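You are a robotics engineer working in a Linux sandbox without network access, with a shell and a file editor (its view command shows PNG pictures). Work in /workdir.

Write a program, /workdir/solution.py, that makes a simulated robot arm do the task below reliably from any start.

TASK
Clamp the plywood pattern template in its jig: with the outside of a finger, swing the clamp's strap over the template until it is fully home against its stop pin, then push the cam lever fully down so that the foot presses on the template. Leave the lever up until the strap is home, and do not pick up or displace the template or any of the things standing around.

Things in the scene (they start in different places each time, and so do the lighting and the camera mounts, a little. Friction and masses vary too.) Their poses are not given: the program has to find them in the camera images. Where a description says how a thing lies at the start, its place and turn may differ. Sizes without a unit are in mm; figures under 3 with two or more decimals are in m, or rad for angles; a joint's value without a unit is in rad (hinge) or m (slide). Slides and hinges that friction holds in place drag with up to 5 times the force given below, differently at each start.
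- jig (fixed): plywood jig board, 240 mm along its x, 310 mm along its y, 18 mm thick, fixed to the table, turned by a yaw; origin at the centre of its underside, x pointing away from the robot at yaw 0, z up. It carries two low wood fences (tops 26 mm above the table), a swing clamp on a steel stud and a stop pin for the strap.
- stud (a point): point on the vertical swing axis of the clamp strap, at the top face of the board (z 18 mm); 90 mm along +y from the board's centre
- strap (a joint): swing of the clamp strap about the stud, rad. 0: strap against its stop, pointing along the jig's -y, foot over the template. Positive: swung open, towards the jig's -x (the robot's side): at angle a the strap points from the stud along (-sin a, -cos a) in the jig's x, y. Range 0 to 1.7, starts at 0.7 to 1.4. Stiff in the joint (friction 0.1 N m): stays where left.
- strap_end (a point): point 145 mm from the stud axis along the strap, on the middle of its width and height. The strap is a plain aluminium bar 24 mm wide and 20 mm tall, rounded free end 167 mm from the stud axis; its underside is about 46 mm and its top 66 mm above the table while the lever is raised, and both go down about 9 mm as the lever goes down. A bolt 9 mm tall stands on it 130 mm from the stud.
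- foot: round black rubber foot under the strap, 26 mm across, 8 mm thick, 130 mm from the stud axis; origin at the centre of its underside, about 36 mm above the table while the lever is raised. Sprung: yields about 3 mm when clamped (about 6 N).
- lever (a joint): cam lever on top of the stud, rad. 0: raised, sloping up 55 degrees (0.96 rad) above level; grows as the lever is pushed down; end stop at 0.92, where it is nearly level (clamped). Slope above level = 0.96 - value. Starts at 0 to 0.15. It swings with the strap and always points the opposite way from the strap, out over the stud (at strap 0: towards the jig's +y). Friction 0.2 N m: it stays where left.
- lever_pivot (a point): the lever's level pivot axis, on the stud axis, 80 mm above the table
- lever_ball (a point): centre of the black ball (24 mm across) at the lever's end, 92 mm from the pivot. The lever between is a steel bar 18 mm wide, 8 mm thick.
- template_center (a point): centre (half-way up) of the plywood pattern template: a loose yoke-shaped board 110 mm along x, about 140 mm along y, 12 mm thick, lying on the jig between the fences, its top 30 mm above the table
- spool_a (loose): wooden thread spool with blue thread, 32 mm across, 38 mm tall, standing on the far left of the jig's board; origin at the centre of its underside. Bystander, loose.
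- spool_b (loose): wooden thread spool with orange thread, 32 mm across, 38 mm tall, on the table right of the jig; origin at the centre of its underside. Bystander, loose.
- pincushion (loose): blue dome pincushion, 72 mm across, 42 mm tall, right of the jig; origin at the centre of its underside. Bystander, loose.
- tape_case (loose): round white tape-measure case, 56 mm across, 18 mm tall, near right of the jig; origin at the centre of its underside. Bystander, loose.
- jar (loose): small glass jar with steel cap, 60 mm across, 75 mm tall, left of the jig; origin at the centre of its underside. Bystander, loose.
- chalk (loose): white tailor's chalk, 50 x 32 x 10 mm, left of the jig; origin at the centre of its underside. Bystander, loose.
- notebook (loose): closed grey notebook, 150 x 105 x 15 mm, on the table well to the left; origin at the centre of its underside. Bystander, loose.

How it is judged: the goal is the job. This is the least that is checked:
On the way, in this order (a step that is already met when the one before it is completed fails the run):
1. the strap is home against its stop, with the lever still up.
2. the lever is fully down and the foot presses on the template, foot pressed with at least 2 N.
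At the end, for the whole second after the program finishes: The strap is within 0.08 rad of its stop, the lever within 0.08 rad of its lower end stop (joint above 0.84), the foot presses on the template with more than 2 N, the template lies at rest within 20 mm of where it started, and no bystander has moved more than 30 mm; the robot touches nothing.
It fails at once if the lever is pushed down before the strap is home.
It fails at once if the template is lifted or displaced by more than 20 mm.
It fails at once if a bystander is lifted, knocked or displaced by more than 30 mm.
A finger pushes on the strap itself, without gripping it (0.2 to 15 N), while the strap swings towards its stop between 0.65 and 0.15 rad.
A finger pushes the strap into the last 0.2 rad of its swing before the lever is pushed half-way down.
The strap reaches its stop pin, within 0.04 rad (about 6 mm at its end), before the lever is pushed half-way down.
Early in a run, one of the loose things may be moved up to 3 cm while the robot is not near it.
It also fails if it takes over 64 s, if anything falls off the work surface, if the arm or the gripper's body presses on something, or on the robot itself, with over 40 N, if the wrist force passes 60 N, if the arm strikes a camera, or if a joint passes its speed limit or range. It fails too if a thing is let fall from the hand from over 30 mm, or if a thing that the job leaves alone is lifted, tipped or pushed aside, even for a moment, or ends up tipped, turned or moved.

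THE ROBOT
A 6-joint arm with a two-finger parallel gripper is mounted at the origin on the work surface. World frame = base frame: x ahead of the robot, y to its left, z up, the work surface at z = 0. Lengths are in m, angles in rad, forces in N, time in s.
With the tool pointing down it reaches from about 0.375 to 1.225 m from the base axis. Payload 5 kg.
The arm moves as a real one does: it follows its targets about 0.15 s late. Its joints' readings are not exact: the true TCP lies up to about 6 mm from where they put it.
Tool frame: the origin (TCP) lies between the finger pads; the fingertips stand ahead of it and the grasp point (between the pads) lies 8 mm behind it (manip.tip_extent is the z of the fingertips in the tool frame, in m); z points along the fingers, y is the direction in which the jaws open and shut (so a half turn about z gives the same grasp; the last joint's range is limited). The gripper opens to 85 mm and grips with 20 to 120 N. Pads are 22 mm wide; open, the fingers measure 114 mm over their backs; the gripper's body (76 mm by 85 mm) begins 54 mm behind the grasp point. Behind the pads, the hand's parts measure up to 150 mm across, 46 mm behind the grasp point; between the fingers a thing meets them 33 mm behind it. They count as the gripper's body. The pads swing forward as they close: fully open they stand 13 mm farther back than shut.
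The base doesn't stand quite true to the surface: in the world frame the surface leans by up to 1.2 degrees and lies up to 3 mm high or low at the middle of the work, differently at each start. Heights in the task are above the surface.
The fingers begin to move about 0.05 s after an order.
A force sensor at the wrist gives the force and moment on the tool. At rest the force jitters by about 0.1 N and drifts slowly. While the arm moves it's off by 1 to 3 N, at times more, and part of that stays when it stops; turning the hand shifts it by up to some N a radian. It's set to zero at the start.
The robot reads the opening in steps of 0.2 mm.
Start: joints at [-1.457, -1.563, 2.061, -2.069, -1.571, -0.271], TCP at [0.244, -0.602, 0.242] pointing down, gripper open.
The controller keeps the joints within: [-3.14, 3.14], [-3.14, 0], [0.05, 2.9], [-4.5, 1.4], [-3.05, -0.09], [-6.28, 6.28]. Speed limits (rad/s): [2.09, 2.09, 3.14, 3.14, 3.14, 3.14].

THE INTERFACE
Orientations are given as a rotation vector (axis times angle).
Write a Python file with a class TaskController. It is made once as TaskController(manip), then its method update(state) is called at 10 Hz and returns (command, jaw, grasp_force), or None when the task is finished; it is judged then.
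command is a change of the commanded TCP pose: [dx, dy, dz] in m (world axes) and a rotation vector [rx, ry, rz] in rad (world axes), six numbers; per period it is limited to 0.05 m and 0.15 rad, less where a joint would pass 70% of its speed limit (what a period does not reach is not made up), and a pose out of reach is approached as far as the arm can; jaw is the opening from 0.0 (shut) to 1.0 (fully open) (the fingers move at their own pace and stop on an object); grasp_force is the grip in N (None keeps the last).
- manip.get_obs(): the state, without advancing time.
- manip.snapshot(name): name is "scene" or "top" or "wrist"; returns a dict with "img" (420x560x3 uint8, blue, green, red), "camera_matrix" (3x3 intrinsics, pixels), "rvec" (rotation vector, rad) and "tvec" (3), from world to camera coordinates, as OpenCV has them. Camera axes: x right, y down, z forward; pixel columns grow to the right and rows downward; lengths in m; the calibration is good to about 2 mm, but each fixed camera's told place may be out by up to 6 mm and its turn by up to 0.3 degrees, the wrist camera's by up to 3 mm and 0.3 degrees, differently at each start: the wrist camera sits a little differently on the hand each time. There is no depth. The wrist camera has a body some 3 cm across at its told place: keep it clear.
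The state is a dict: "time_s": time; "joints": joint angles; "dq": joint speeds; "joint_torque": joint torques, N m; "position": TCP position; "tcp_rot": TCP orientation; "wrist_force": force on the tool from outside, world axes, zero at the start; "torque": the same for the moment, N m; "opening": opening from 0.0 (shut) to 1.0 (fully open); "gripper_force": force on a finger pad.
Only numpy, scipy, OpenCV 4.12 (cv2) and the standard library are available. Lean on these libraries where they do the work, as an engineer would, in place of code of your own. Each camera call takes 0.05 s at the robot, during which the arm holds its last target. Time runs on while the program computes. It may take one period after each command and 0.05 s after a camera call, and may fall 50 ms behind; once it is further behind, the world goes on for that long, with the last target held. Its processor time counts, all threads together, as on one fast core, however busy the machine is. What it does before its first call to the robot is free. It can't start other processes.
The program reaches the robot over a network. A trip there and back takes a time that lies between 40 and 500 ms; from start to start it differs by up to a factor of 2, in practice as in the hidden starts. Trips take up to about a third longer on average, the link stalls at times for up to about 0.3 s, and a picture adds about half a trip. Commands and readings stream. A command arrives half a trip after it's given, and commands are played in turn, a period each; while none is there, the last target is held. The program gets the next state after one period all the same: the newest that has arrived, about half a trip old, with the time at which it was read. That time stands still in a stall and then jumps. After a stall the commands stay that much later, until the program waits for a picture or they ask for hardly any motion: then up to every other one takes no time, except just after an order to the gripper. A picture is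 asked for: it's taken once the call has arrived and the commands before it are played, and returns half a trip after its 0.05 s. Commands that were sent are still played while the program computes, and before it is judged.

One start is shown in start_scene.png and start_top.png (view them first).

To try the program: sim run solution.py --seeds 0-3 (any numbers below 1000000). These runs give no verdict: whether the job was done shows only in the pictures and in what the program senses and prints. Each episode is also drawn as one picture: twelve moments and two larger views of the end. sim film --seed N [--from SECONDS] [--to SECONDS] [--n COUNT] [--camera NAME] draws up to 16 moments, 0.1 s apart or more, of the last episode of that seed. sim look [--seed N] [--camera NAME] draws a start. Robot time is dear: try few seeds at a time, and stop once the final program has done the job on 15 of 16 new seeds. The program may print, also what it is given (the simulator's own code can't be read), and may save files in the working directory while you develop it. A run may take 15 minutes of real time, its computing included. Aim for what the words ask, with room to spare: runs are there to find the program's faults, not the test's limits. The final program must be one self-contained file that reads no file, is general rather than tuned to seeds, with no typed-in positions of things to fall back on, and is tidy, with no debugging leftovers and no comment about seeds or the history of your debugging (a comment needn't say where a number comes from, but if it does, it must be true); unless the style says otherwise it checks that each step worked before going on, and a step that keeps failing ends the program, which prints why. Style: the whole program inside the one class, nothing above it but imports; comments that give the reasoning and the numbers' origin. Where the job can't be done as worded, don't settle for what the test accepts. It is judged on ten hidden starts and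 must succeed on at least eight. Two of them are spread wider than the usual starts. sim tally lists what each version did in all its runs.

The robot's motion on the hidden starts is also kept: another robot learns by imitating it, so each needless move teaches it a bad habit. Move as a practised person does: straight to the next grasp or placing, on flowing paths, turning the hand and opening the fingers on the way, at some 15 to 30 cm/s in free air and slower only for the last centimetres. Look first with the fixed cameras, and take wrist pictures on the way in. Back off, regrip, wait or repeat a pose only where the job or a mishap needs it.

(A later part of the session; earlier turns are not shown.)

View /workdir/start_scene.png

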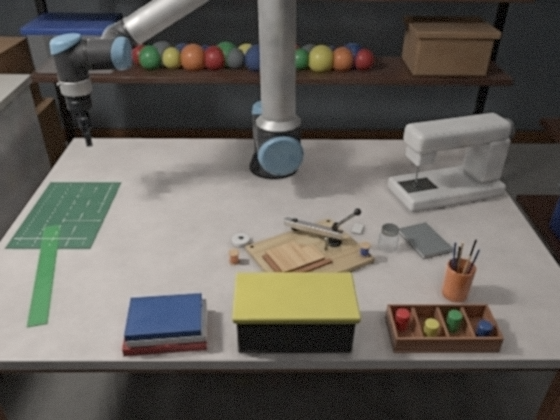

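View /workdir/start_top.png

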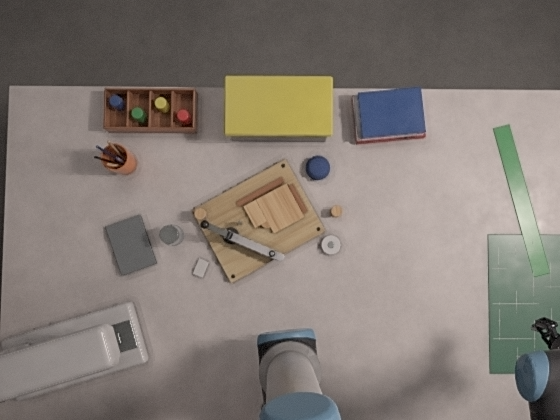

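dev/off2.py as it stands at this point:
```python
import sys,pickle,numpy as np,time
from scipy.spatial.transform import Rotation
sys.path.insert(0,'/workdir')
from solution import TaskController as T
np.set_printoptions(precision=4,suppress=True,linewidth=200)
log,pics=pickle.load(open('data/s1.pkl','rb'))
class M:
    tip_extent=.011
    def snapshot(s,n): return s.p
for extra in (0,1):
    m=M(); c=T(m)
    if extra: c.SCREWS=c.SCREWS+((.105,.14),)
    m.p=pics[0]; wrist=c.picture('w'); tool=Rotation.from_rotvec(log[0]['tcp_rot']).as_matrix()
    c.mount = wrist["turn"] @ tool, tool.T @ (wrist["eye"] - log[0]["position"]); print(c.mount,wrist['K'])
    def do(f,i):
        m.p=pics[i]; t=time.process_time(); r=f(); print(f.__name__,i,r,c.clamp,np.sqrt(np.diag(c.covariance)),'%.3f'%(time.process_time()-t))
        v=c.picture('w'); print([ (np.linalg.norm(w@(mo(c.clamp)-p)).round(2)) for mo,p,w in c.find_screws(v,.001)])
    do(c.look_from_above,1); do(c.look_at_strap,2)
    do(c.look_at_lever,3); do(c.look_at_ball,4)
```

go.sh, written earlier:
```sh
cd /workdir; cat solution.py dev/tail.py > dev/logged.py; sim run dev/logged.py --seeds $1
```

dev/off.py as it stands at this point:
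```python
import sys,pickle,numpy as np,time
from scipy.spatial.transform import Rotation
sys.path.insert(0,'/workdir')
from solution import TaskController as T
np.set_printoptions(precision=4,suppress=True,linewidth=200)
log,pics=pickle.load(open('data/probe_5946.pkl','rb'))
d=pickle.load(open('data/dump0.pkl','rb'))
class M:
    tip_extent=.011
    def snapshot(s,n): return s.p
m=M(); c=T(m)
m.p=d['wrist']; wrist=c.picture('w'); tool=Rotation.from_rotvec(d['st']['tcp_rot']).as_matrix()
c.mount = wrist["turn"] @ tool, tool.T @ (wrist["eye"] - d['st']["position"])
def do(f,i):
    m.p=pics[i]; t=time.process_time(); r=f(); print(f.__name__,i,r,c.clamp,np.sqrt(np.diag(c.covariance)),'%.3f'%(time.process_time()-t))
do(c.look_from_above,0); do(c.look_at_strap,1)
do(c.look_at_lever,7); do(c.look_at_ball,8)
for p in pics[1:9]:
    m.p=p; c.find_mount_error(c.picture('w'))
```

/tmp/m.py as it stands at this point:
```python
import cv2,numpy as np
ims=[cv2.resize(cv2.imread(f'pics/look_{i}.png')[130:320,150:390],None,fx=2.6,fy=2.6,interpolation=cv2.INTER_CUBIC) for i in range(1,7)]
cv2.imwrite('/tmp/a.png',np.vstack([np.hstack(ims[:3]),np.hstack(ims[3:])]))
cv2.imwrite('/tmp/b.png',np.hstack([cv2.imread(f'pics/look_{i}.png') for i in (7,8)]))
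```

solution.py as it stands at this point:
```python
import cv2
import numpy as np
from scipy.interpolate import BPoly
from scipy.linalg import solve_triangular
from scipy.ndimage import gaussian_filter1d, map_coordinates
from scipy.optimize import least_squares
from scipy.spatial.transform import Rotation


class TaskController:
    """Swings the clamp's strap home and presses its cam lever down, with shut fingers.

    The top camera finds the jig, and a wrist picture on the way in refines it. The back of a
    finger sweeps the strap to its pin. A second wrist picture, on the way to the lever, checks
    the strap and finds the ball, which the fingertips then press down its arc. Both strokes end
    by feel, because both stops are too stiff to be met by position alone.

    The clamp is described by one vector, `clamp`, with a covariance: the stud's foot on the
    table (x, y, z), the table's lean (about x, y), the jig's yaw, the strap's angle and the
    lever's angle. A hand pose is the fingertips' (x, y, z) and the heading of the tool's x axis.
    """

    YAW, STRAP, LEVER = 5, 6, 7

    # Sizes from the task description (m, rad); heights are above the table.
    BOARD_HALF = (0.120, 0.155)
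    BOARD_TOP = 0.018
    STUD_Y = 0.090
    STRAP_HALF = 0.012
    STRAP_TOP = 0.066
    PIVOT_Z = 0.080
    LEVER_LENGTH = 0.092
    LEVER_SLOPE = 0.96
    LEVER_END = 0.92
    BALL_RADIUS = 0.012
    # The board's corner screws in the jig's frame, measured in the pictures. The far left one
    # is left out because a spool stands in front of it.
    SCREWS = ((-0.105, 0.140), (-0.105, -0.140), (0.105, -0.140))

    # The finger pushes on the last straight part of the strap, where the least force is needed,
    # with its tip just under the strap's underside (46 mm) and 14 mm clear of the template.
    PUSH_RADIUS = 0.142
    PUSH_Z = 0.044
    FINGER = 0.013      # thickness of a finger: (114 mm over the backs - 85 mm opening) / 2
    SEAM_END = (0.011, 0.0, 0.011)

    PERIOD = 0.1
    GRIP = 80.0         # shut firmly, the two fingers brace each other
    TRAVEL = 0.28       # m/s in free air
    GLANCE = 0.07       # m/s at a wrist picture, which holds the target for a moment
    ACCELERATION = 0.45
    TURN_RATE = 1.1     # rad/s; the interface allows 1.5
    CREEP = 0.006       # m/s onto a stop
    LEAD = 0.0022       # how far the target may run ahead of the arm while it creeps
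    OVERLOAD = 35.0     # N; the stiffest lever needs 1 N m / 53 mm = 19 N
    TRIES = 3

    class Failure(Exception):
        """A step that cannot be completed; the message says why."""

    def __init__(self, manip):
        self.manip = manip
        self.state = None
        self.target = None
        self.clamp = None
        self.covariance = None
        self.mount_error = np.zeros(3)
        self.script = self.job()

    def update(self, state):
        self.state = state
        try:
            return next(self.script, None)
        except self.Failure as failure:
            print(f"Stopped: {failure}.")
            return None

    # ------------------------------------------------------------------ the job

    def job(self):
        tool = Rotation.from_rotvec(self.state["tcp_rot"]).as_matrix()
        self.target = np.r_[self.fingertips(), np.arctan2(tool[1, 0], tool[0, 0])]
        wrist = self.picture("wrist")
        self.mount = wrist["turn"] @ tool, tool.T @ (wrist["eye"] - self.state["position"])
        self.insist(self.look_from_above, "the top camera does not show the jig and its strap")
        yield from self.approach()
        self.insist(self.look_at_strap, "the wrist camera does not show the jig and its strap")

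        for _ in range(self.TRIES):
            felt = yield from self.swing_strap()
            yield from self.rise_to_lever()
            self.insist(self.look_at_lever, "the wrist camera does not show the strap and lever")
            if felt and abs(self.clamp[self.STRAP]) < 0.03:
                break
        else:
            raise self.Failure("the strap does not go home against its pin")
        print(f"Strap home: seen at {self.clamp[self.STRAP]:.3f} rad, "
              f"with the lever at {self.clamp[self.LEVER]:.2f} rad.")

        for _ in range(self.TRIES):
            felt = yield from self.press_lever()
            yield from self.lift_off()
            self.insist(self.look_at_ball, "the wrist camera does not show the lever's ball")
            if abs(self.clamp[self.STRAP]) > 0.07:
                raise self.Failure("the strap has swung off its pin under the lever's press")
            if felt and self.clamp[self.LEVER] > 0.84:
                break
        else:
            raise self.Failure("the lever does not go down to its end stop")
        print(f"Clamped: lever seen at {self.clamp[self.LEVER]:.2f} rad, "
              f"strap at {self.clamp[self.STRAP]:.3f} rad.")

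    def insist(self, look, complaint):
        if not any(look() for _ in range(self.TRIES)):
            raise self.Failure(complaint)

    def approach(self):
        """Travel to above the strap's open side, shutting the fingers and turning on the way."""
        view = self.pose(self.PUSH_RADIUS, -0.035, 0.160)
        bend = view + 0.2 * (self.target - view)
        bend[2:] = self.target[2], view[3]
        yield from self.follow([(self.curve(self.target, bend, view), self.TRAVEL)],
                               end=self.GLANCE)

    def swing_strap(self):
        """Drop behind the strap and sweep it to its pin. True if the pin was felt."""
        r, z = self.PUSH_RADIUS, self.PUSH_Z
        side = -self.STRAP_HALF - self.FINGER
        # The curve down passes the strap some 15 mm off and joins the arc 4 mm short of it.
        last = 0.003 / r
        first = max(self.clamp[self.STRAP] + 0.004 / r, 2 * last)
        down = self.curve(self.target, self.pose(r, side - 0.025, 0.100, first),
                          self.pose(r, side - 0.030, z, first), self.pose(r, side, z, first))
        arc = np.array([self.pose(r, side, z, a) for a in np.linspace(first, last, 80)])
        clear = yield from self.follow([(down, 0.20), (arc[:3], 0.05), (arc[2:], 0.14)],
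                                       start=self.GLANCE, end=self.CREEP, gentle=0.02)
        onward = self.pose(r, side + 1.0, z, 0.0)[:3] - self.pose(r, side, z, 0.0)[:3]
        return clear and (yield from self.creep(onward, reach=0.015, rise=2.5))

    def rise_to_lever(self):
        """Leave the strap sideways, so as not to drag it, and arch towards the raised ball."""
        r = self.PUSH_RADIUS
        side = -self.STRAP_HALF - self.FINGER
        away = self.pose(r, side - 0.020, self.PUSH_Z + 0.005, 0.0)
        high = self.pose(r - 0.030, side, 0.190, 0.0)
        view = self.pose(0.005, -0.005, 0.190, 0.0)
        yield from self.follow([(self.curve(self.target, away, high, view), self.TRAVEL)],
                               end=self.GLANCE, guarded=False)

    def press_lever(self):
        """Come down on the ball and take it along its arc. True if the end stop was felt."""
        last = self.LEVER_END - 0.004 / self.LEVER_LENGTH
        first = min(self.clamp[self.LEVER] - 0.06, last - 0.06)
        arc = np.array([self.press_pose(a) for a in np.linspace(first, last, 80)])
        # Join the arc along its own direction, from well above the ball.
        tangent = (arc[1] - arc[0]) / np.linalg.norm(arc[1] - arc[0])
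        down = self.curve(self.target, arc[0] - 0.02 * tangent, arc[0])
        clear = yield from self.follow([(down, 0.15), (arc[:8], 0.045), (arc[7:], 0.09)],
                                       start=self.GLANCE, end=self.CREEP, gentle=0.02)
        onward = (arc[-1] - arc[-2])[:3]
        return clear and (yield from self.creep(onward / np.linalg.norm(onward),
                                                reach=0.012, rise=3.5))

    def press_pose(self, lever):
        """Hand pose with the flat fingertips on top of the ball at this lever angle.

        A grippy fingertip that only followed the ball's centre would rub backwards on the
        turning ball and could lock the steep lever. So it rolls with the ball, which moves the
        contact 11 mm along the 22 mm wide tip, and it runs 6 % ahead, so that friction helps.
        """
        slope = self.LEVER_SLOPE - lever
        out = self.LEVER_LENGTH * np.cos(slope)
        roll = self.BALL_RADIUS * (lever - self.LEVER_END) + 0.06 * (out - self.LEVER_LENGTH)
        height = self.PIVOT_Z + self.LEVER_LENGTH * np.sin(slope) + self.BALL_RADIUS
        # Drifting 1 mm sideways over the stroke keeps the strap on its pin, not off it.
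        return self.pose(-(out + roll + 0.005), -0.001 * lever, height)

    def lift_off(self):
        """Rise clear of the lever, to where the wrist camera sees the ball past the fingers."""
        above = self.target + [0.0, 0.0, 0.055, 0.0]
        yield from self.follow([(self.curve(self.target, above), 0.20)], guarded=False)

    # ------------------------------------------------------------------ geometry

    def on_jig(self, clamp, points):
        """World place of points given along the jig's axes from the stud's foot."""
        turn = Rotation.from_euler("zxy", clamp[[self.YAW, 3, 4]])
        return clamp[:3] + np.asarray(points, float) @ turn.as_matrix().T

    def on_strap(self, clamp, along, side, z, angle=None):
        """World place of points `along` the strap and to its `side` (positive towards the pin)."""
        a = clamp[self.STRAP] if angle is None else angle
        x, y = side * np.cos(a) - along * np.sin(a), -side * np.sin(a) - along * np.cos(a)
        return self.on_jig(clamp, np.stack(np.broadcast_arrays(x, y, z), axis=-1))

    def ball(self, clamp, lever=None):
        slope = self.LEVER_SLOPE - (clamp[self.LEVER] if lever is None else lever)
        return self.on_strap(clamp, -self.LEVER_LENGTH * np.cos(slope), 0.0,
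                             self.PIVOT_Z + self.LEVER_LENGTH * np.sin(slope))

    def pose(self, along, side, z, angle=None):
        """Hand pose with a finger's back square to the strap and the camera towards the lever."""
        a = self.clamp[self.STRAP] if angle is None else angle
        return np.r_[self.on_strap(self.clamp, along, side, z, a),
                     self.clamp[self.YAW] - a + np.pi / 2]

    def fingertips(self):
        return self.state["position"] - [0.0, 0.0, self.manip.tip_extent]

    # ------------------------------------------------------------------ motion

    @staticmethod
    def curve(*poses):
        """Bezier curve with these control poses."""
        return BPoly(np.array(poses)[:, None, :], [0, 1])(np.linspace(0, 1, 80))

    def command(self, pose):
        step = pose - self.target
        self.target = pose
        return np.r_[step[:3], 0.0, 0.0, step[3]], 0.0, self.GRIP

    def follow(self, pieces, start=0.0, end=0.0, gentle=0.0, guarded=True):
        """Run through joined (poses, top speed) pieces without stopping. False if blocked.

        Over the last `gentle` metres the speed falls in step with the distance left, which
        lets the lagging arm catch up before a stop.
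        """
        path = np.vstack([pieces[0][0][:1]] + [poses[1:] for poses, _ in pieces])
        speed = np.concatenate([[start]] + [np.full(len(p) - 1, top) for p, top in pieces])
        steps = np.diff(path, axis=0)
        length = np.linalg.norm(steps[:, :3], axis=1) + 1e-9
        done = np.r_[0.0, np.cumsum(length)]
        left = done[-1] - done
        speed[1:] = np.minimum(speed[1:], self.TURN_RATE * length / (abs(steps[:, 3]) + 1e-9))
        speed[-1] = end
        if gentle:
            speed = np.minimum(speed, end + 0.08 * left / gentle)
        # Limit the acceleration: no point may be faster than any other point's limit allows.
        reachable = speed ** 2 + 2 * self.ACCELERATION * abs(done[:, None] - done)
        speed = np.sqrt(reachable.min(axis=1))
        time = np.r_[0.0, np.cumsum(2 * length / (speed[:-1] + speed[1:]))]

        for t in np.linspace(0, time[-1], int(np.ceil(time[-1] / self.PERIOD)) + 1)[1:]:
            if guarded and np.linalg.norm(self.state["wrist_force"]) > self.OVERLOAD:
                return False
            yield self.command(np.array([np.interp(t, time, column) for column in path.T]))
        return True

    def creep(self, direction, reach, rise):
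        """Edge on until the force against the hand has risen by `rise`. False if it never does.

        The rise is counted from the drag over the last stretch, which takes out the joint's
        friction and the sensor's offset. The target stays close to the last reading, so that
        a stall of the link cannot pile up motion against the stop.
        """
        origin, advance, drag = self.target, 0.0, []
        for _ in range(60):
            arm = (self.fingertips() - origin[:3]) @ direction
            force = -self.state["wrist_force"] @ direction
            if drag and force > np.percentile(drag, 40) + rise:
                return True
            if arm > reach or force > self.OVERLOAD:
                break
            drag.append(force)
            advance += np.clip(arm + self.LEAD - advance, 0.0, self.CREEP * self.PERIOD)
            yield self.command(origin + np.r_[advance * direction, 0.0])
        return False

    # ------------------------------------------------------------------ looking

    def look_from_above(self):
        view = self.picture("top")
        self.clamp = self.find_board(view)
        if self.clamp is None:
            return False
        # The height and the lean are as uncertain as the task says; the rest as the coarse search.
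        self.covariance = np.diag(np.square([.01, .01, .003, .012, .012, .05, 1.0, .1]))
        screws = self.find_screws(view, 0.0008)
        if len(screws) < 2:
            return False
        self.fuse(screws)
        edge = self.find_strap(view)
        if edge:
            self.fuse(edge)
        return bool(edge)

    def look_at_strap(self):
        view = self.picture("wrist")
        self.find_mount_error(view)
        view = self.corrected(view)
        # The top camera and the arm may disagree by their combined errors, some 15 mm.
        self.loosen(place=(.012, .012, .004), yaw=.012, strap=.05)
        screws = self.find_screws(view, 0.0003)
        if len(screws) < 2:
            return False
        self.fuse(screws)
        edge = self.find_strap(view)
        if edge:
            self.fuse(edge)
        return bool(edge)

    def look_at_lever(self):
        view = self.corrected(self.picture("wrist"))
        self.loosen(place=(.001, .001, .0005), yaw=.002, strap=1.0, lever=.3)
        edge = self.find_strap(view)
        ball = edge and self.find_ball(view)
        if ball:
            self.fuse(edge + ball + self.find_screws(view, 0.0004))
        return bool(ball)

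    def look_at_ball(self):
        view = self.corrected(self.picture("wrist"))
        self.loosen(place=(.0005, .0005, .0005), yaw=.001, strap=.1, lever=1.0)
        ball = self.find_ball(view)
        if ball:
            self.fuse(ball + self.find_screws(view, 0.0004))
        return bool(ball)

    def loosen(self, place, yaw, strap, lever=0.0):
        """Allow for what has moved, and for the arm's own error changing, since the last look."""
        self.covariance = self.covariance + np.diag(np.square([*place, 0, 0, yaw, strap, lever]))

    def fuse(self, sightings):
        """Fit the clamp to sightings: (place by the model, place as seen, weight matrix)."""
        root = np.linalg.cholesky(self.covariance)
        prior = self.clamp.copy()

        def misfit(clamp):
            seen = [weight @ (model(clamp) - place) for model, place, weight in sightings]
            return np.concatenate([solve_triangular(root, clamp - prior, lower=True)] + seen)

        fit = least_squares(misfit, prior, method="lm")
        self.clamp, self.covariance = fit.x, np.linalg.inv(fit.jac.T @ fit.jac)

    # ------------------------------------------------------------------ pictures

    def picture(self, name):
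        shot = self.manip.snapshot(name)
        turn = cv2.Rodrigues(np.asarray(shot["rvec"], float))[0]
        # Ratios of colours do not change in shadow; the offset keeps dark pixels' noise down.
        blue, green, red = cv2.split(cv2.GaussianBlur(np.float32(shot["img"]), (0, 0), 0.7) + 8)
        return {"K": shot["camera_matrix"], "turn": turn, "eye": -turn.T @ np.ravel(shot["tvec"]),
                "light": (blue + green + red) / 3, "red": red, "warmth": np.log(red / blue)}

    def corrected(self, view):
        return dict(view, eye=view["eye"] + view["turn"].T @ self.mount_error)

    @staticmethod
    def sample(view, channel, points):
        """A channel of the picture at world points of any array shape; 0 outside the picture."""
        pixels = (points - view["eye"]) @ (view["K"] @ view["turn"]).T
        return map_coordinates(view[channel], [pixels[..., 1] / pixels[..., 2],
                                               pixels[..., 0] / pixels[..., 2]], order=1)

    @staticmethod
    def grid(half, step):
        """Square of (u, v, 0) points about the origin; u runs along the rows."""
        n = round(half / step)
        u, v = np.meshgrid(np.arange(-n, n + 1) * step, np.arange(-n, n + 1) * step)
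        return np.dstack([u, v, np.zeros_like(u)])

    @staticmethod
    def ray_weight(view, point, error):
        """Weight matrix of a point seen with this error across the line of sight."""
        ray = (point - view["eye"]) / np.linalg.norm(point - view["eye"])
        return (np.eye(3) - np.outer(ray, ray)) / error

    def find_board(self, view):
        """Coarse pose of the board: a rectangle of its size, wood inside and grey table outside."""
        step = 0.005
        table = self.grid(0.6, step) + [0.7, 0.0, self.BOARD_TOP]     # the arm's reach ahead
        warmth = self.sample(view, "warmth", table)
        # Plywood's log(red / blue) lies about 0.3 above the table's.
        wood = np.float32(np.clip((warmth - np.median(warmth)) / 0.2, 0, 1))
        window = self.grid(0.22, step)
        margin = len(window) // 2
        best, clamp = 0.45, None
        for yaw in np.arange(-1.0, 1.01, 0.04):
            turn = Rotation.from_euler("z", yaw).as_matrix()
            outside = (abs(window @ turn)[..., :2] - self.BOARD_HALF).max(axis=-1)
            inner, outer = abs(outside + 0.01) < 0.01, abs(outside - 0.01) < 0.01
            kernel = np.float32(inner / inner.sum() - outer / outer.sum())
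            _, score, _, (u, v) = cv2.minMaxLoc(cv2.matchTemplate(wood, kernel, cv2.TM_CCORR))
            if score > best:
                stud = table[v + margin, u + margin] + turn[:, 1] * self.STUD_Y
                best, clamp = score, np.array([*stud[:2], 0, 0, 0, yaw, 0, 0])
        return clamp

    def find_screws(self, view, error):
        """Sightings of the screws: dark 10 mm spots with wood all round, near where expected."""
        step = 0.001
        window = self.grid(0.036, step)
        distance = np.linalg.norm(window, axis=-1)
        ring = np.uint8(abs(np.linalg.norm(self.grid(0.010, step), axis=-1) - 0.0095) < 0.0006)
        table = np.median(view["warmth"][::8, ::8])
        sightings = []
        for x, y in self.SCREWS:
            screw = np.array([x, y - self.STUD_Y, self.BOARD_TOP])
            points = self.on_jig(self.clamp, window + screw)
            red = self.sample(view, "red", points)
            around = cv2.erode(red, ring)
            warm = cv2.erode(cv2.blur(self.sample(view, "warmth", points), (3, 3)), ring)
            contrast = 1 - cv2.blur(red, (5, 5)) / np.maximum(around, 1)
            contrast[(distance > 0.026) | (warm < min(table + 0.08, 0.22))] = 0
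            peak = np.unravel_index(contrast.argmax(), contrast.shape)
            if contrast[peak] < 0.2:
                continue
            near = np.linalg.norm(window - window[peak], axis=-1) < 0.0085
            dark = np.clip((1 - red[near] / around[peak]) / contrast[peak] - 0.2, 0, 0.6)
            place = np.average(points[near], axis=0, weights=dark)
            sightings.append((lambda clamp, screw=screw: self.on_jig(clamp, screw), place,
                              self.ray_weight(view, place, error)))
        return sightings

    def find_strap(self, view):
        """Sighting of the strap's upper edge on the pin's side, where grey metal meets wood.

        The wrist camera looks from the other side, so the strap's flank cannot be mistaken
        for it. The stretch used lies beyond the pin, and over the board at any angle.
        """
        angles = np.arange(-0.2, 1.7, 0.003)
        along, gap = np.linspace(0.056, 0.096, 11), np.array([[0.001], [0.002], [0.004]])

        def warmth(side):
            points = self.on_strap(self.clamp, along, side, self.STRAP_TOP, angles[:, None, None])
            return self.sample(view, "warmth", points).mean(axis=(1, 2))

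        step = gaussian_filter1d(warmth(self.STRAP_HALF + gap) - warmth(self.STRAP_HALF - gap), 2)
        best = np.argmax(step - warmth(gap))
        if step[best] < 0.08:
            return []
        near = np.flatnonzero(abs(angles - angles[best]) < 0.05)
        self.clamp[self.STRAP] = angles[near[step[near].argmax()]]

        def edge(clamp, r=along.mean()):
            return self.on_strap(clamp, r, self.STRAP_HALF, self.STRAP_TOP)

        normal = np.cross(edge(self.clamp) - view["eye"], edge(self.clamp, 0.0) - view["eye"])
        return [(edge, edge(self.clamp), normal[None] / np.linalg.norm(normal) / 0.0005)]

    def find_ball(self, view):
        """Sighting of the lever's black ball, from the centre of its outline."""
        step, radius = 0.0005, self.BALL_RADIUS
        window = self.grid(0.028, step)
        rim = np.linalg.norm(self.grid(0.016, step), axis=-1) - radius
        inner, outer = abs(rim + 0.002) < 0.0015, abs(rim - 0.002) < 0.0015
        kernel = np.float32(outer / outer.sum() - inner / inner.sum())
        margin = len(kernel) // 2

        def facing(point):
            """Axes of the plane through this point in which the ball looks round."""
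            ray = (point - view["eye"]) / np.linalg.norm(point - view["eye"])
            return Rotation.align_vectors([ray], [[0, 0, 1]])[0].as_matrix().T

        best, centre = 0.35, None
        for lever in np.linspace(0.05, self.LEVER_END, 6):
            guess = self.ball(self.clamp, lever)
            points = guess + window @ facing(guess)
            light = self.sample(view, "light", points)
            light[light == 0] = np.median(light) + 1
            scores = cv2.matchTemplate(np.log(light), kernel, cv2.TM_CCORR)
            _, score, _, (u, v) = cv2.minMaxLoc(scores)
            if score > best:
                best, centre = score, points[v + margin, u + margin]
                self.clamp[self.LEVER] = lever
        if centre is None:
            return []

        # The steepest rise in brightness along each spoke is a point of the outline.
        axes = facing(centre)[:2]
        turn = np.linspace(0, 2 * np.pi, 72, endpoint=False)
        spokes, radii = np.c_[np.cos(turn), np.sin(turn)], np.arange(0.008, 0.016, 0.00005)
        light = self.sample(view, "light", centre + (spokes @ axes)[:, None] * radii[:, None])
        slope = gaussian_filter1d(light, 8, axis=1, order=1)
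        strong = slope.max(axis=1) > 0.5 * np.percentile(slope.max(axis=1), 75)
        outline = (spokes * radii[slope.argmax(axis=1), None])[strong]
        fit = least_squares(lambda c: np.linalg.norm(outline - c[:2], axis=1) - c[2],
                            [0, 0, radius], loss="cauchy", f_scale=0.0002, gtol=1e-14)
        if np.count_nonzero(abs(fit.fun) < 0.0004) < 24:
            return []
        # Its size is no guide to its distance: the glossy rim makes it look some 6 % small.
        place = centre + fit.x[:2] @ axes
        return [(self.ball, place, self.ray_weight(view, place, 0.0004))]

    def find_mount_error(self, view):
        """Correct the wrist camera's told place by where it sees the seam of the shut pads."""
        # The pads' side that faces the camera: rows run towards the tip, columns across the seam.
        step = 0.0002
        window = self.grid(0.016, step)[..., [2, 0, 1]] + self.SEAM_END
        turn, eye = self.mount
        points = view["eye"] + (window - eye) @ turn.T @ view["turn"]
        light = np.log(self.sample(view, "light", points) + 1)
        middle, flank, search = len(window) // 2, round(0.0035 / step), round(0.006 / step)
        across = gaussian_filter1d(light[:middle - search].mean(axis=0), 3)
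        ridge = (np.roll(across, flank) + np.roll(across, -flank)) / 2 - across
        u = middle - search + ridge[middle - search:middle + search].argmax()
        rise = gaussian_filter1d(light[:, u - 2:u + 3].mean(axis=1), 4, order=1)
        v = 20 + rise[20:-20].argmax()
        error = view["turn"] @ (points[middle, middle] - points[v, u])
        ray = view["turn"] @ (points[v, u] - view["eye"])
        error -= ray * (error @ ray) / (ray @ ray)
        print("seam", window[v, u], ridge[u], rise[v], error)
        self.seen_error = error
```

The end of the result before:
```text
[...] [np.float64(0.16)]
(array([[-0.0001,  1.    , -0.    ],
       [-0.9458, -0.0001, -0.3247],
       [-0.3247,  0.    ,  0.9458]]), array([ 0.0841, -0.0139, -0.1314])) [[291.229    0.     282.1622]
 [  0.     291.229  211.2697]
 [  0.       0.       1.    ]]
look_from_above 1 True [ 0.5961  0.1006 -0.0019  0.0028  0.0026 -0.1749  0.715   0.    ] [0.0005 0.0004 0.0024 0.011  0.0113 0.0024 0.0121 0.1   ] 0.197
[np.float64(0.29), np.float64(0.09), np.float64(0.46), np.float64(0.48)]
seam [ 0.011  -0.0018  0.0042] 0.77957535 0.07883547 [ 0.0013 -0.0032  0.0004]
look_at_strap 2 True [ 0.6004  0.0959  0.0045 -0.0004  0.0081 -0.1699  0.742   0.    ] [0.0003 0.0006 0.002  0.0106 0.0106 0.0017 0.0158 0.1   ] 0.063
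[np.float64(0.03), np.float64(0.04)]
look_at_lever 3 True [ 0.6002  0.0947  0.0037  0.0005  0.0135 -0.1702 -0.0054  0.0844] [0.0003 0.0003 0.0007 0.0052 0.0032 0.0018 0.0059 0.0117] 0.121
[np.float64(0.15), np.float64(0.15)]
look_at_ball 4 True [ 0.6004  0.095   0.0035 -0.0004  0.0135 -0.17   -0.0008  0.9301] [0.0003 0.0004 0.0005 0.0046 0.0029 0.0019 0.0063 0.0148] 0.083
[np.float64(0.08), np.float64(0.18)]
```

```bash
cd /workdir; python3 - <<'E'
s=open('solution.py').read()
s=s.replace('''        wrist = self.picture("wrist")
        self.mount = wrist["turn"] @ tool, tool.T @ (wrist["eye"] - self.state["position"])
''','')
a=s.index('    def find_mount_error')
s=s[:a]+'''    def find_mount_error(self, view):
        """How far the wrist camera sits off its told place, by the seam between the shut pads.

        The seam is a dark line between two lighter strips. Where its end shows gives the error
        across the line of sight; a doubtful sighting leaves the told place as it is.
        """
        # The pads' side that faces the camera: rows run towards the tip, columns across the seam.
        step = 0.0002
        window = self.grid(0.016, step)[..., [2, 0, 1]] + self.SEAM_END
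        to_camera = Rotation.from_euler("zx", [-np.pi / 2, self.CAMERA_TILT]).as_matrix()
        points = view["eye"] + (window - self.CAMERA_PLACE) @ to_camera.T @ view["turn"]
        light = np.log(self.sample(view, "light", points) + 1)
        middle, flank, search = len(window) // 2, round(0.0035 / step), round(0.008 / step)
        inside = slice(middle - search, middle + search)
        across = gaussian_filter1d(light[:middle - search].mean(axis=0), 3)
        ridge = np.minimum(np.roll(across, flank), np.roll(across, -flank)) - across
        u = inside.start + ridge[inside].argmax()
        rise = gaussian_filter1d(light[:, u - 2:u + 3].mean(axis=1), 4, order=1)
        v = inside.start + rise[inside].argmax()
        across_ray = self.ray_weight(view, points[v, u], 1.0)
        error = view["turn"] @ across_ray @ (points[middle, middle] - points[v, u])
        print("seam", window[v, u], ridge[u], rise[v], error)
        # 3 mm of place and 0.3 degrees of turn along each axis stay under 6 mm at the fingertips.
        if ridge[u] > 0.15 and rise[v] > 0.03 and np.linalg.norm(error) < 0.006:
            self.mount_error = error
'''
s=s.replace('''    SEAM_END = (0.011, 0.0, 0.011)
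''','''    SEAM_END = (0.011, 0.0, 0.0036)
    CAMERA_PLACE = (0.0841, -0.0139, -0.1314)
    CAMERA_TILT = -0.3307
''')
s=s.replace('''    def find_strap(self, view):''','''    def find_sides(self, view):
        """Sightings of the board's edges either side of the stud, which give the stud's height."""
        along, out = np.linspace(-0.06, 0.0, 31), np.arange(-0.008, 0.008, 0.0001)[:, None]
        sightings = []
        for sign in (-1, 1):
            x = sign * (self.BOARD_HALF[0] + out)
            points = self.on_jig(self.clamp, np.dstack(np.broadcast_arrays(x, along, self.BOARD_TOP)))
            fall = -gaussian_filter1d(self.sample(view, "warmth", points).mean(axis=1), 12, order=1)
            if fall.max() > 0.002:
                middle = [sign * self.BOARD_HALF[0], along.mean(), self.BOARD_TOP]
                print("side",sign,fall.max(),out[fall.argmax()])
                sightings.append(self.edge_sighting(
                    view, lambda clamp, middle=middle: self.on_jig(clamp, middle),
                    *points[fall.argmax(), [0, -1]]))
        return sightings

    @staticmethod
    def edge_sighting(view, model, start, end):
        """Sighting of a straight edge: the model's point lies in the plane through it and the eye."""
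        normal = np.cross(start - view["eye"], end - view["eye"])
        return model, start, normal[None] / np.linalg.norm(normal) / 0.0005

    def find_strap(self, view):''')
s=s.replace('''        normal = np.cross(edge(self.clamp) - view["eye"], edge(self.clamp, 0.0) - view["eye"])
        return [(edge, edge(self.clamp), normal[None] / np.linalg.norm(normal) / 0.0005)]
''','''        return [self.edge_sighting(view, edge, edge(self.clamp), edge(self.clamp, 0.0))]
''')
s=s.replace("self.fuse(edge + ball + self.find_screws(view, 0.0004))","self.fuse(edge + ball + self.find_sides(view) + self.find_screws(view, 0.0004))")
open('solution.py','w').write(s)
E
python3 -c "
from scipy.spatial.transform import Rotation as R;import numpy as np
for t in (.3307,-.3307): print(R.from_euler('zx',[-np.pi/2,t]).as_matrix().round(4))"
mkdir -p looks; for s in $(seq 100 123); do f=$(sim look --seed $s --camera top | awk '{print $2}'); cp $f looks/$s.png; done
```

```text
[[ 0.      1.      0.    ]
 [-0.9458  0.     -0.3247]
 [-0.3247  0.      0.9458]]
[[ 0.      1.      0.    ]
 [-0.9458  0.      0.3247]
 [ 0.3247 -0.      0.9458]]
```

```bash
cd /workdir; sed -i 's/CAMERA_TILT = -0.3307/CAMERA_TILT = 0.3307/' solution.py
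sed -i '/c.mount = /d' dev/off.py dev/off2.py; python3 dev/off2.py; python3 dev/off.py | head -7
cat > dev/tops.py <<'E'
import sys,pickle,numpy as np,glob,cv2
sys.path.insert(0,'/workdir')
from solution import TaskController as T
np.set_printoptions(precision=3,suppress=True,linewidth=200)
cam=pickle.load(open('data/dump0.pkl','rb'))['top']
class M:
    tip_extent=.011
    def snapshot(s,n): return s.p
out=[]
for f in sorted(glob.glob('looks/*.png')):
    m=M(); c=T(m); im=cv2.imread(f); m.p=dict(cam,img=im)
    ok=c.look_from_above(); v=c.picture('')
    e=c.pose(.142,-.045,0)
    print(f,ok,c.clamp[[0,1,2,5,6]],len(c.find_screws(v,1)),'entry radius %.3f'%np.hypot(*e[:2]))
    P=np.array([c.on_strap(c.clamp,.13,0,.07),c.on_strap(c.clamp,0,0,.08)]+[c.on_jig(c.clamp,[x,y-.09,.018]) for x,y in c.SCREWS])
    im=cv2.resize(im,None,fx=2,fy=2,interpolation=cv2.INTER_CUBIC)
    for p in cv2.projectPoints(P,cam['rvec'],cam['tvec'],cam['camera_matrix'],None)[0][:,0]: cv2.circle(im,tuple(int(round(2*k+.5)) for k in p),7,(0,255,0),1)
    out.append(im[260:620,370:770])
cv2.imwrite('/tmp/a.png',np.vstack([np.hstack(out[i:i+6]) for i in range(0,24,6)]))
E
python3 dev/tops.py
```

View /tmp/a.png

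```text
look_from_above 1 True [ 0.5962  0.1008 -0.0012  0.0034  0.0009 -0.1748  0.715   0.    ] [0.0006 0.0005 0.0025 0.0112 0.0115 0.0028 0.0129 0.1   ] 0.202
[np.float64(0.36), np.float64(0.06), np.float64(0.43)]
seam [ 0.011   0.0066 -0.0044] 0.93179584 0.08473846 [-0.0074 -0.0037  0.0018]
look_at_strap 2 True [ 0.6005  0.0958  0.0049  0.0003  0.0058 -0.1699  0.742   0.    ] [0.0003 0.0006 0.0021 0.0108 0.011  0.0017 0.0161 0.1   ] 0.062
[np.float64(0.02), np.float64(0.03)]
side -1 0.003072619 [-0.0006]
side 1 0.0031181397 [-0.0004]
look_at_lever 3 True [ 0.6005  0.0948  0.0042  0.0013  0.0101 -0.1695 -0.0025  0.0853] [0.0002 0.0004 0.0008 0.0059 0.0032 0.0025 0.0058 0.0151] 0.138
[np.float64(0.16)]
look_at_ball 4 True [ 0.6005  0.0951  0.0039 -0.0004  0.0103 -0.1693  0.0015  0.934 ] [0.0004 0.0005 0.0008 0.0051 0.0032 0.0027 0.0067 0.0201] 0.074
[np.float64(0.13)]
look_from_above 1 True [ 0.5961  0.1006 -0.0019  0.0028  0.0026 -0.1749  0.715   0.    ] [0.0005 0.0004 0.0024 0.011  0.0113 0.0024 0.0121 0.1   ] 0.190
[np.float64(0.29), np.float64(0.09), np.float64(0.46), np.float64(0.48)]
seam [ 0.011   0.0066 -0.0044] 0.93179584 0.08473846 [-0.0074 -0.0037  0.0018]
look_at_strap 2 True [ 0.6004  0.0959  0.0045 -0.0004  0.0081 -0.1699  0.742   0.    ] [0.0003 0.0006 0.002  0.0106 0.0106 0.0017 0.0158 0.1   ] 0.061
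[np.float64(0.03), np.float64(0.04)]
side -1 0.0030730302 [-0.0006]
side 1 0.0031126991 [-0.]
look_at_lever 3 True [ 0.6004  0.0946  0.0037 -0.0009  0.0119 -0.1696 -0.0036  0.0822] [0.0002 0.0003 0.0006 0.005  0.0027 0.0018 0.0056 0.0114] 0.117
[np.float64(0.06), np.float64(0.32)]
look_at_ball 4 True [ 0.6004  0.095   0.0036 -0.0016  0.0121 -0.1693  0.0006  0.9282] [0.0003 0.0004 0.0005 0.0044 0.0025 0.0018 0.0061 0.0147] 0.080
[np.float64(0.09), np.float64(0.18)]
look_from_above 0 True [ 0.5937 -0.0009  0.0006 -0.0018  0.0002  0.0551  1.12    0.    ] [0.0007 0.0005 0.0026 0.0108 0.0111 0.0028 0.0133 0.1   ] 0.185
seam [0.011  0.0008 0.0028] 1.2524197 0.11429548 [-0.0009 -0.0004  0.0001]
look_at_strap 1 True [ 0.5955  0.0025  0.0034 -0.003   0.0019  0.069   1.12    0.    ] [0.0004 0.0003 0.0024 0.0101 0.0107 0.0017 0.0165 0.1   ] 0.057
side -1 0.0031839446 [-0.0011]
side 1 0.0035961575 [0.0022]
look_at_lever 7 True [ 0.5968  0.0014  0.0055  0.0061  0.0012  0.0694 -0.0026  0.1423] [0.0002 0.0004 0.0008 0.005  0.0033 0.0025 0.0057 0.0143] 0.111
look_at_ball 8 True [0.5967 0.0013 0.0056 0.0066 0.0014 0.0695 0.0027 0.1418] [0.0004 0.0004 0.0009 0.0047 0.0033 0.0026 0.0112 0.0117] 0.075
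looks/100.png True [ 0.594 -0.057  0.004  0.239  1.138] 3 entry radius 0.468
looks/101.png True [ 0.571 -0.115 -0.001 -0.43   1.039] 3 entry radius 0.434
looks/102.png True [ 0.565 -0.078  0.004 -0.714  1.246] 3 entry radius 0.451
looks/103.png True [0.465 0.06  0.    0.603 0.787] 3 entry radius 0.401
looks/104.png True [ 0.567 -0.051  0.003  0.132  1.072] 3 entry radius 0.437
looks/105.png True [ 0.545  0.202 -0.003  0.134  0.934] 3 entry radius 0.433
looks/106.png True [ 0.615 -0.052  0.001 -0.257  1.288] 3 entry radius 0.472
looks/107.png True [ 0.563 -0.132 -0.003 -0.234  1.324] 3 entry radius 0.430
looks/108.png True [0.628 0.053 0.002 0.054 1.033] 3 entry radius 0.485
looks/109.png True [ 0.534  0.043  0.003 -0.212  0.745] 3 entry radius 0.392
looks/110.png True [0.542 0.138 0.002 0.214 0.934] 3 entry radius 0.419
looks/111.png True [ 0.573  0.106 -0.003 -0.106  1.24 ] 3 entry radius 0.440
looks/112.png True [ 0.627  0.149  0.008 -0.414  0.775] 3 entry radius 0.498
looks/113.png True [ 0.563 -0.175 -0.    -0.203  1.291] 3 entry radius 0.441
looks/114.png True [ 0.588 -0.148 -0.002 -0.035  0.703] 3 entry radius 0.510
looks/115.png True [ 0.58  -0.049 -0.002 -0.207  0.886] 3 entry radius 0.439
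looks/116.png True [0.554 0.036 0.006 0.166 1.174] 3 entry radius 0.409
looks/117.png True [ 0.594 -0.043  0.001 -0.29   1.267] 3 entry radius 0.452
looks/118.png True [ 0.525  0.096 -0.     0.425  1.069] 3 entry radius 0.403
looks/119.png True [ 0.562  0.162  0.001 -0.367  1.156] 3 entry radius 0.463
looks/120.png True [ 0.547 -0.055  0.003  0.177  0.961] 3 entry radius 0.432
looks/121.png True [ 0.582 -0.125  0.003 -0.249  1.345] 3 entry radius 0.448
looks/122.png True [ 0.641 -0.126  0.004 -0.153  0.916] 3 entry radius 0.518
looks/123.png True [ 0.587 -0.19  -0.001 -0.803  1.243] 3 entry radius 0.489
```

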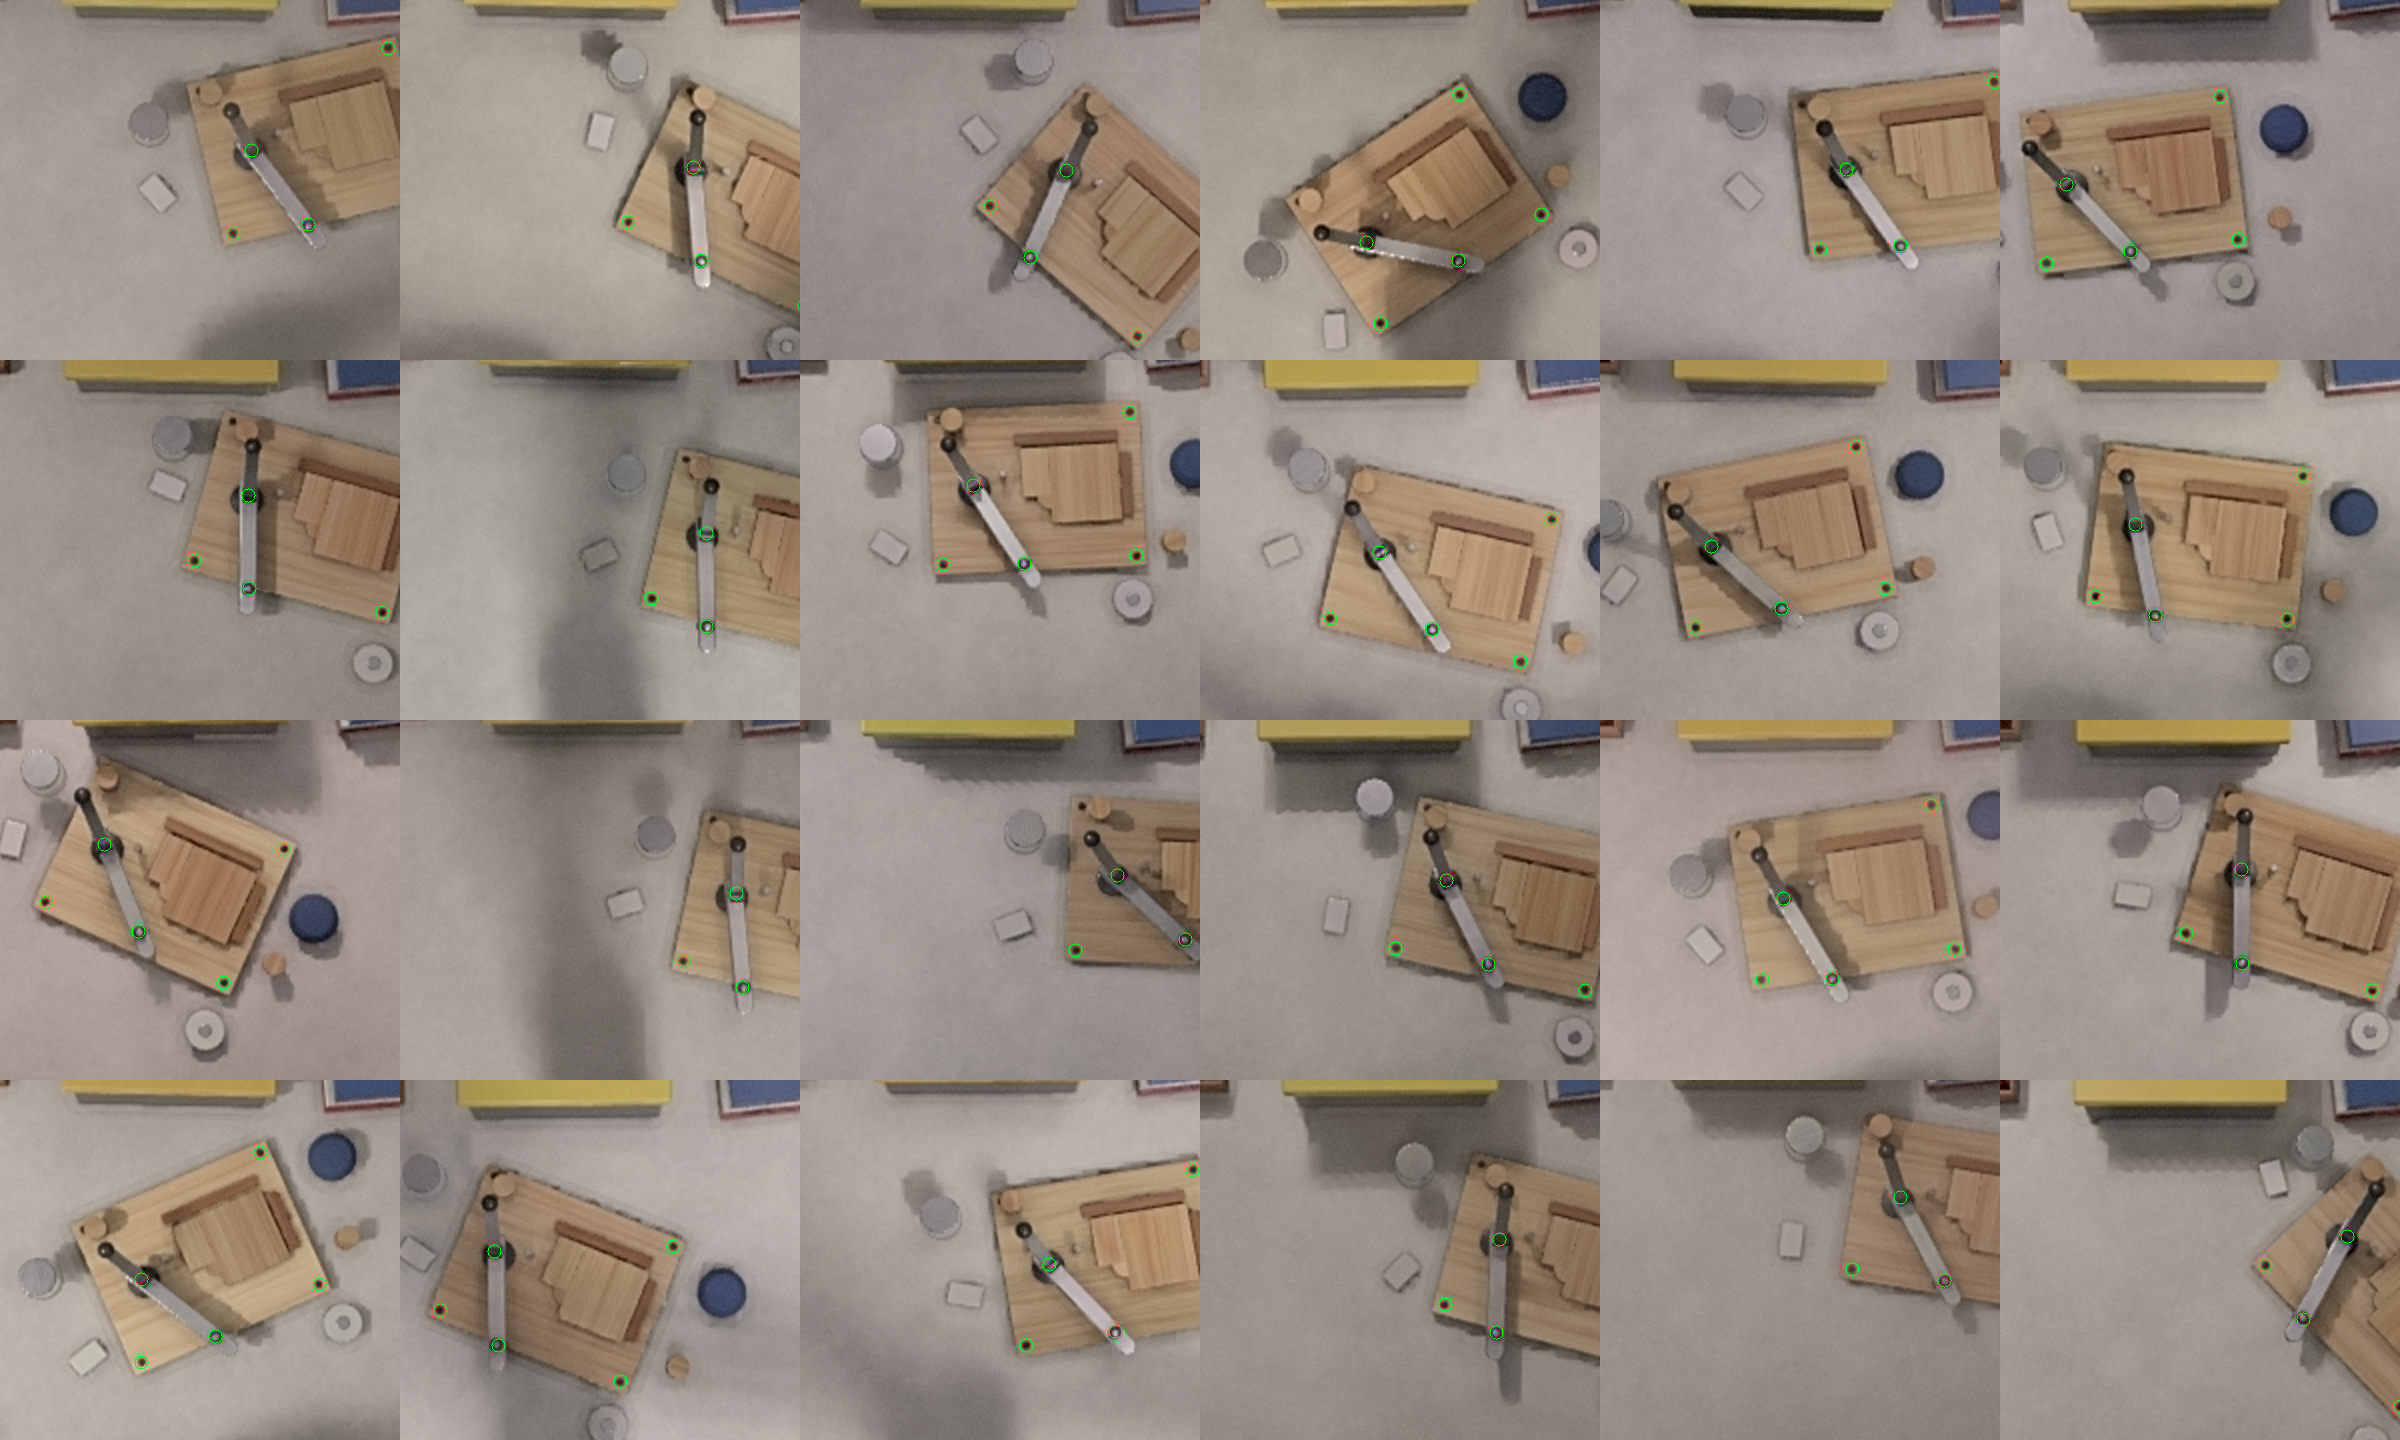

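```bash
cd /workdir; python3 - <<'E'
s=open('solution.py').read()
def rep(a,b):
    global s
    assert s.count(a)==1,a
    s=s.replace(a,b)
rep('''        middle, flank, search = len(window) // 2, round(0.0035 / step), round(0.008 / step)
        inside = slice(middle - search, middle + search)
        across = gaussian_filter1d(light[:middle - search].mean(axis=0), 3)
        ridge = np.minimum(np.roll(across, flank), np.roll(across, -flank)) - across
        u = inside.start + ridge[inside].argmax()
        rise = gaussian_filter1d(light[:, u - 2:u + 3].mean(axis=1), 4, order=1)
        v = inside.start + rise[inside].argmax()
''','''        middle = len(window) // 2
        flank, back, wide, long = (round(size / step) for size in (0.0035, 0.009, 0.006, 0.008))
        across = gaussian_filter1d(light[:middle - long].mean(axis=0), 3)
        ridge = (np.minimum(np.roll(across, flank), np.roll(across, -flank))
                 - np.max([np.roll(across, shift) for shift in (-back, 0, back)], axis=0) / 2
                 - across / 2)
        u = middle - wide + ridge[middle - wide:middle + wide].argmax()
        rise = gaussian_filter1d(light[:, u - 2:u + 3].mean(axis=1), 4, order=1)
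        v = middle - long + rise[middle - long:middle + long].argmax()
''')
rep("np.arange(-1.0, 1.01, 0.04)","np.arange(-1.3, 1.31, 0.05)")
rep('''        screws = self.find_screws(view, 0.0003)
        if len(screws) < 2:''','''        screws = self.find_screws(view, 0.0003)
        if not screws:''')
rep("if drag and force >","if len(drag) >= 3 and force >")
a=s.index('    def rise_to_lever'); b=s.index('    def press_lever')
s=s[:a]+'''    def rise_to_lever(self, back_off):
        """Arch up to a view of the lever, first leaving sideways so as not to drag the strap."""
        heading = self.target[3]
        away = self.target + [-back_off * np.sin(heading), back_off * np.cos(heading), 0.005, 0.0]
        view = self.pose(0.005, -0.005, 0.190, 0.0)     # 23 mm above the raised ball's top
        high = self.target + 0.2 * (view - self.target)
        high[2] = view[2]
        yield from self.follow([(self.curve(self.target, away, high, view), self.TRAVEL)],
                               end=self.GLANCE, guarded=False)

'''+s[b:]
rep("yield from self.rise_to_lever()\n","yield from self.rise_to_lever(back_off=0.020)\n")
rep('''            yield from self.lift_off()
            self.insist(self.look_at_ball, "the wrist camera does not show the lever's ball")
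''','''            yield from self.lift_off(0.055 if felt else 0.090)
            if not felt:
                yield from self.rise_to_lever(back_off=0.0)
            self.insist(self.look_at_ball, "the wrist camera does not show the lever's ball")
''')
rep("def lift_off(self):","def lift_off(self, height):")
rep("[0.0, 0.0, 0.055, 0.0]","[0.0, 0.0, height, 0.0]")
rep('''                print("side",sign,fall.max(),out[fall.argmax()])\n''','')
open('solution.py','w').write(s)
E
python3 dev/off2.py | grep seam;  python3 dev/off.py | grep seam; bash dev/go.sh 102-103;  bash dev/go.sh 112; bash dev/go.sh 123
```

```text
seam [ 0.011  -0.0018  0.0042] 0.86415386 0.07863648 [ 0.0018  0.0003 -0.0002]
seam [ 0.011  -0.0018  0.0042] 0.86415386 0.07863648 [ 0.0018  0.0003 -0.0002]
seam [0.011  0.0008 0.0028] 1.0396196 0.11429548 [-0.0009 -0.0004  0.0001]
seam [0.011  0.0008 0.0028] 1.0396196 0.11429548 [-0.0009 -0.0004  0.0001]
seam [0.011  0.001  0.0028] 1.032748 0.12004252 [-0.0011 -0.0004  0.0002]
seam [0.011  0.001  0.0028] 0.9536165 0.11426855 [-0.0011 -0.0004  0.0002]
seam [0.011  0.0012 0.0036] 0.4937371 0.048667453 [-0.0012  0.      0.0001]
seam [0.011  0.0012 0.0034] 0.65955937 0.059558228 [-0.0012 -0.0001  0.0001]
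seam [0.011  0.0012 0.0034] 0.6175597 0.054365113 [-0.0012 -0.0001  0.0001]
seam [0.011  0.0014 0.0032] 0.5208646 0.0716932 [-0.0014 -0.0002  0.0002]
seam [0.011 0.001 0.008] 0.69564784 0.020615794 [-0.0006  0.002  -0.0003]
seed 102: ran (15.19 s)
  peaks (forces smoothed over 0.04 s; joint_speed as a share of its limit): {'wrist_N': 12.82, 'joint_speed': 0.41}
  printed:
    0.0 look_from_above [ 0.5713 -0.0858 -0.0005  0.0028  0.0002 -0.7101  1.261   0.    ]
    seam [0.011  0.     0.0114] 0.8031951 0.07139034 [ 0.0006  0.0035 -0.0006]
    2.9 look_at_strap [ 0.5653 -0.0874 -0.0007  0.0034 -0.0009 -0.7026  1.27    0.    ]
    creep True arm at 5.0 mm, 2.1 s F 7.0
    9.3 look_at_lever [ 0.566  -0.0896 -0.0002  0.0159  0.0018 -0.7046 -0.021   0.0392]
    Strap home: seen at -0.021 rad, with the lever at 0.04 rad.
    creep True arm at 4.3 mm, 1.3 s F 6.3
    13.7 look_at_ball [ 0.5663 -0.0897 -0.0007  0.0138  0.003  -0.7044 -0.0063  0.913 ]
    Clamped: lever seen at 0.91 rad, strap at -0.006 rad.
    /workdir/data/run_374938.pkl
seed 103: ran (13.87 s)
  peaks (forces smoothed over 0.04 s; joint_speed as a share of its limit): {'wrist_N': 13.72, 'joint_speed': 0.29}
  printed:
    0.0 look_from_above [ 0.4573  0.0692 -0.0016  0.0052  0.0004  0.5791  0.793   0.    ]
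    seam [0.011  0.0016 0.0046] 0.59084916 0.06271794 [-0.0015  0.0005  0.0001]
    3.0 look_at_strap [0.4577 0.0602 0.0018 0.0019 0.0008 0.578  0.82   0.    ]
    creep True arm at 3.5 mm, 1.2 s F 6.0
    8.1 look_at_lever [ 0.4591  0.062   0.0009 -0.0007 -0.0149  0.5786 -0.0048  0.0995]
    Strap home: seen at -0.005 rad, with the lever at 0.10 rad.
    creep True arm at 5.2 mm, 1.3 s F 7.5
    12.4 look_at_ball [ 0.4589  0.0622  0.0006 -0.0019 -0.0158  0.5789  0.0027  0.9179]
    Clamped: lever seen at 0.92 rad, strap at 0.003 rad.
    /workdir/data/run_8010.pkl
seed 102 drawn, picture: /workdir/pics/film_6_102.png
seed 103 drawn, picture: /workdir/pics/film_6_103.png
2 run
seed 112: ran (14.82 s)
  peaks (forces smoothed over 0.04 s; joint_speed as a share of its limit): {'wrist_N': 14.05, 'joint_speed': 0.38}
  printed:
    0.0 look_from_above [ 0.6219  0.1691  0.0005 -0.0018 -0.     -0.4431  0.781   0.    ]
    seam [0.011  0.002  0.0078] 0.6585971 0.055077974 [-0.0016  0.002  -0.0001]
    3.5 look_at_strap [ 0.6225  0.1652  0.0008 -0.0014  0.0001 -0.437   0.781   0.    ]
    creep True arm at 3.0 mm, 1.1 s F 4.7
    8.4 look_at_lever [ 0.6236  0.1641  0.0041 -0.0027 -0.0194 -0.4387  0.0011  0.1253]
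    Strap home: seen at 0.001 rad, with the lever at 0.13 rad.
    creep True arm at 9.1 mm, 2.0 s F 10.4
    13.3 look_at_ball [ 0.6237  0.1635  0.0045 -0.0009 -0.0203 -0.4392 -0.003   0.9329]
    Clamped: lever seen at 0.93 rad, strap at -0.003 rad.
    /workdir/data/run_444492.pkl
seed 112 drawn, picture: /workdir/pics/film_7_112.png
1 run
seed 123: ran (14.54 s)
  peaks (forces smoothed over 0.04 s; joint_speed as a share of its limit): {'wrist_N': 15.11, 'joint_speed': 0.38}
  printed:
    0.0 look_from_above [ 0.6083 -0.1798  0.0007  0.0004  0.0028 -0.8128  1.246   0.    ]
    seam [ 0.011  -0.0002  0.0052] 0.8563055 0.07956179 [ 0.0003  0.0007 -0.0001]
    2.8 look_at_strap [ 0.6058 -0.1806  0.005   0.0012  0.0065 -0.8071  1.255   0.    ]
    creep True arm at 3.6 mm, 1.3 s F 4.3
    8.4 look_at_lever [ 0.6056 -0.1814  0.0044  0.0063  0.0101 -0.8065  0.0006  0.1148]
    Strap home: seen at 0.001 rad, with the lever at 0.11 rad.
    creep True arm at 5.3 mm, 1.5 s F 8.5
    13.0 look_at_ball [ 0.6056 -0.1815  0.0046  0.0069  0.0097 -0.8066  0.0044  0.9058]
    Clamped: lever seen at 0.91 rad, strap at 0.004 rad.
    /workdir/data/run_432793.pkl
seed 123 drawn, picture: /workdir/pics/film_8_123.png
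1 run
```

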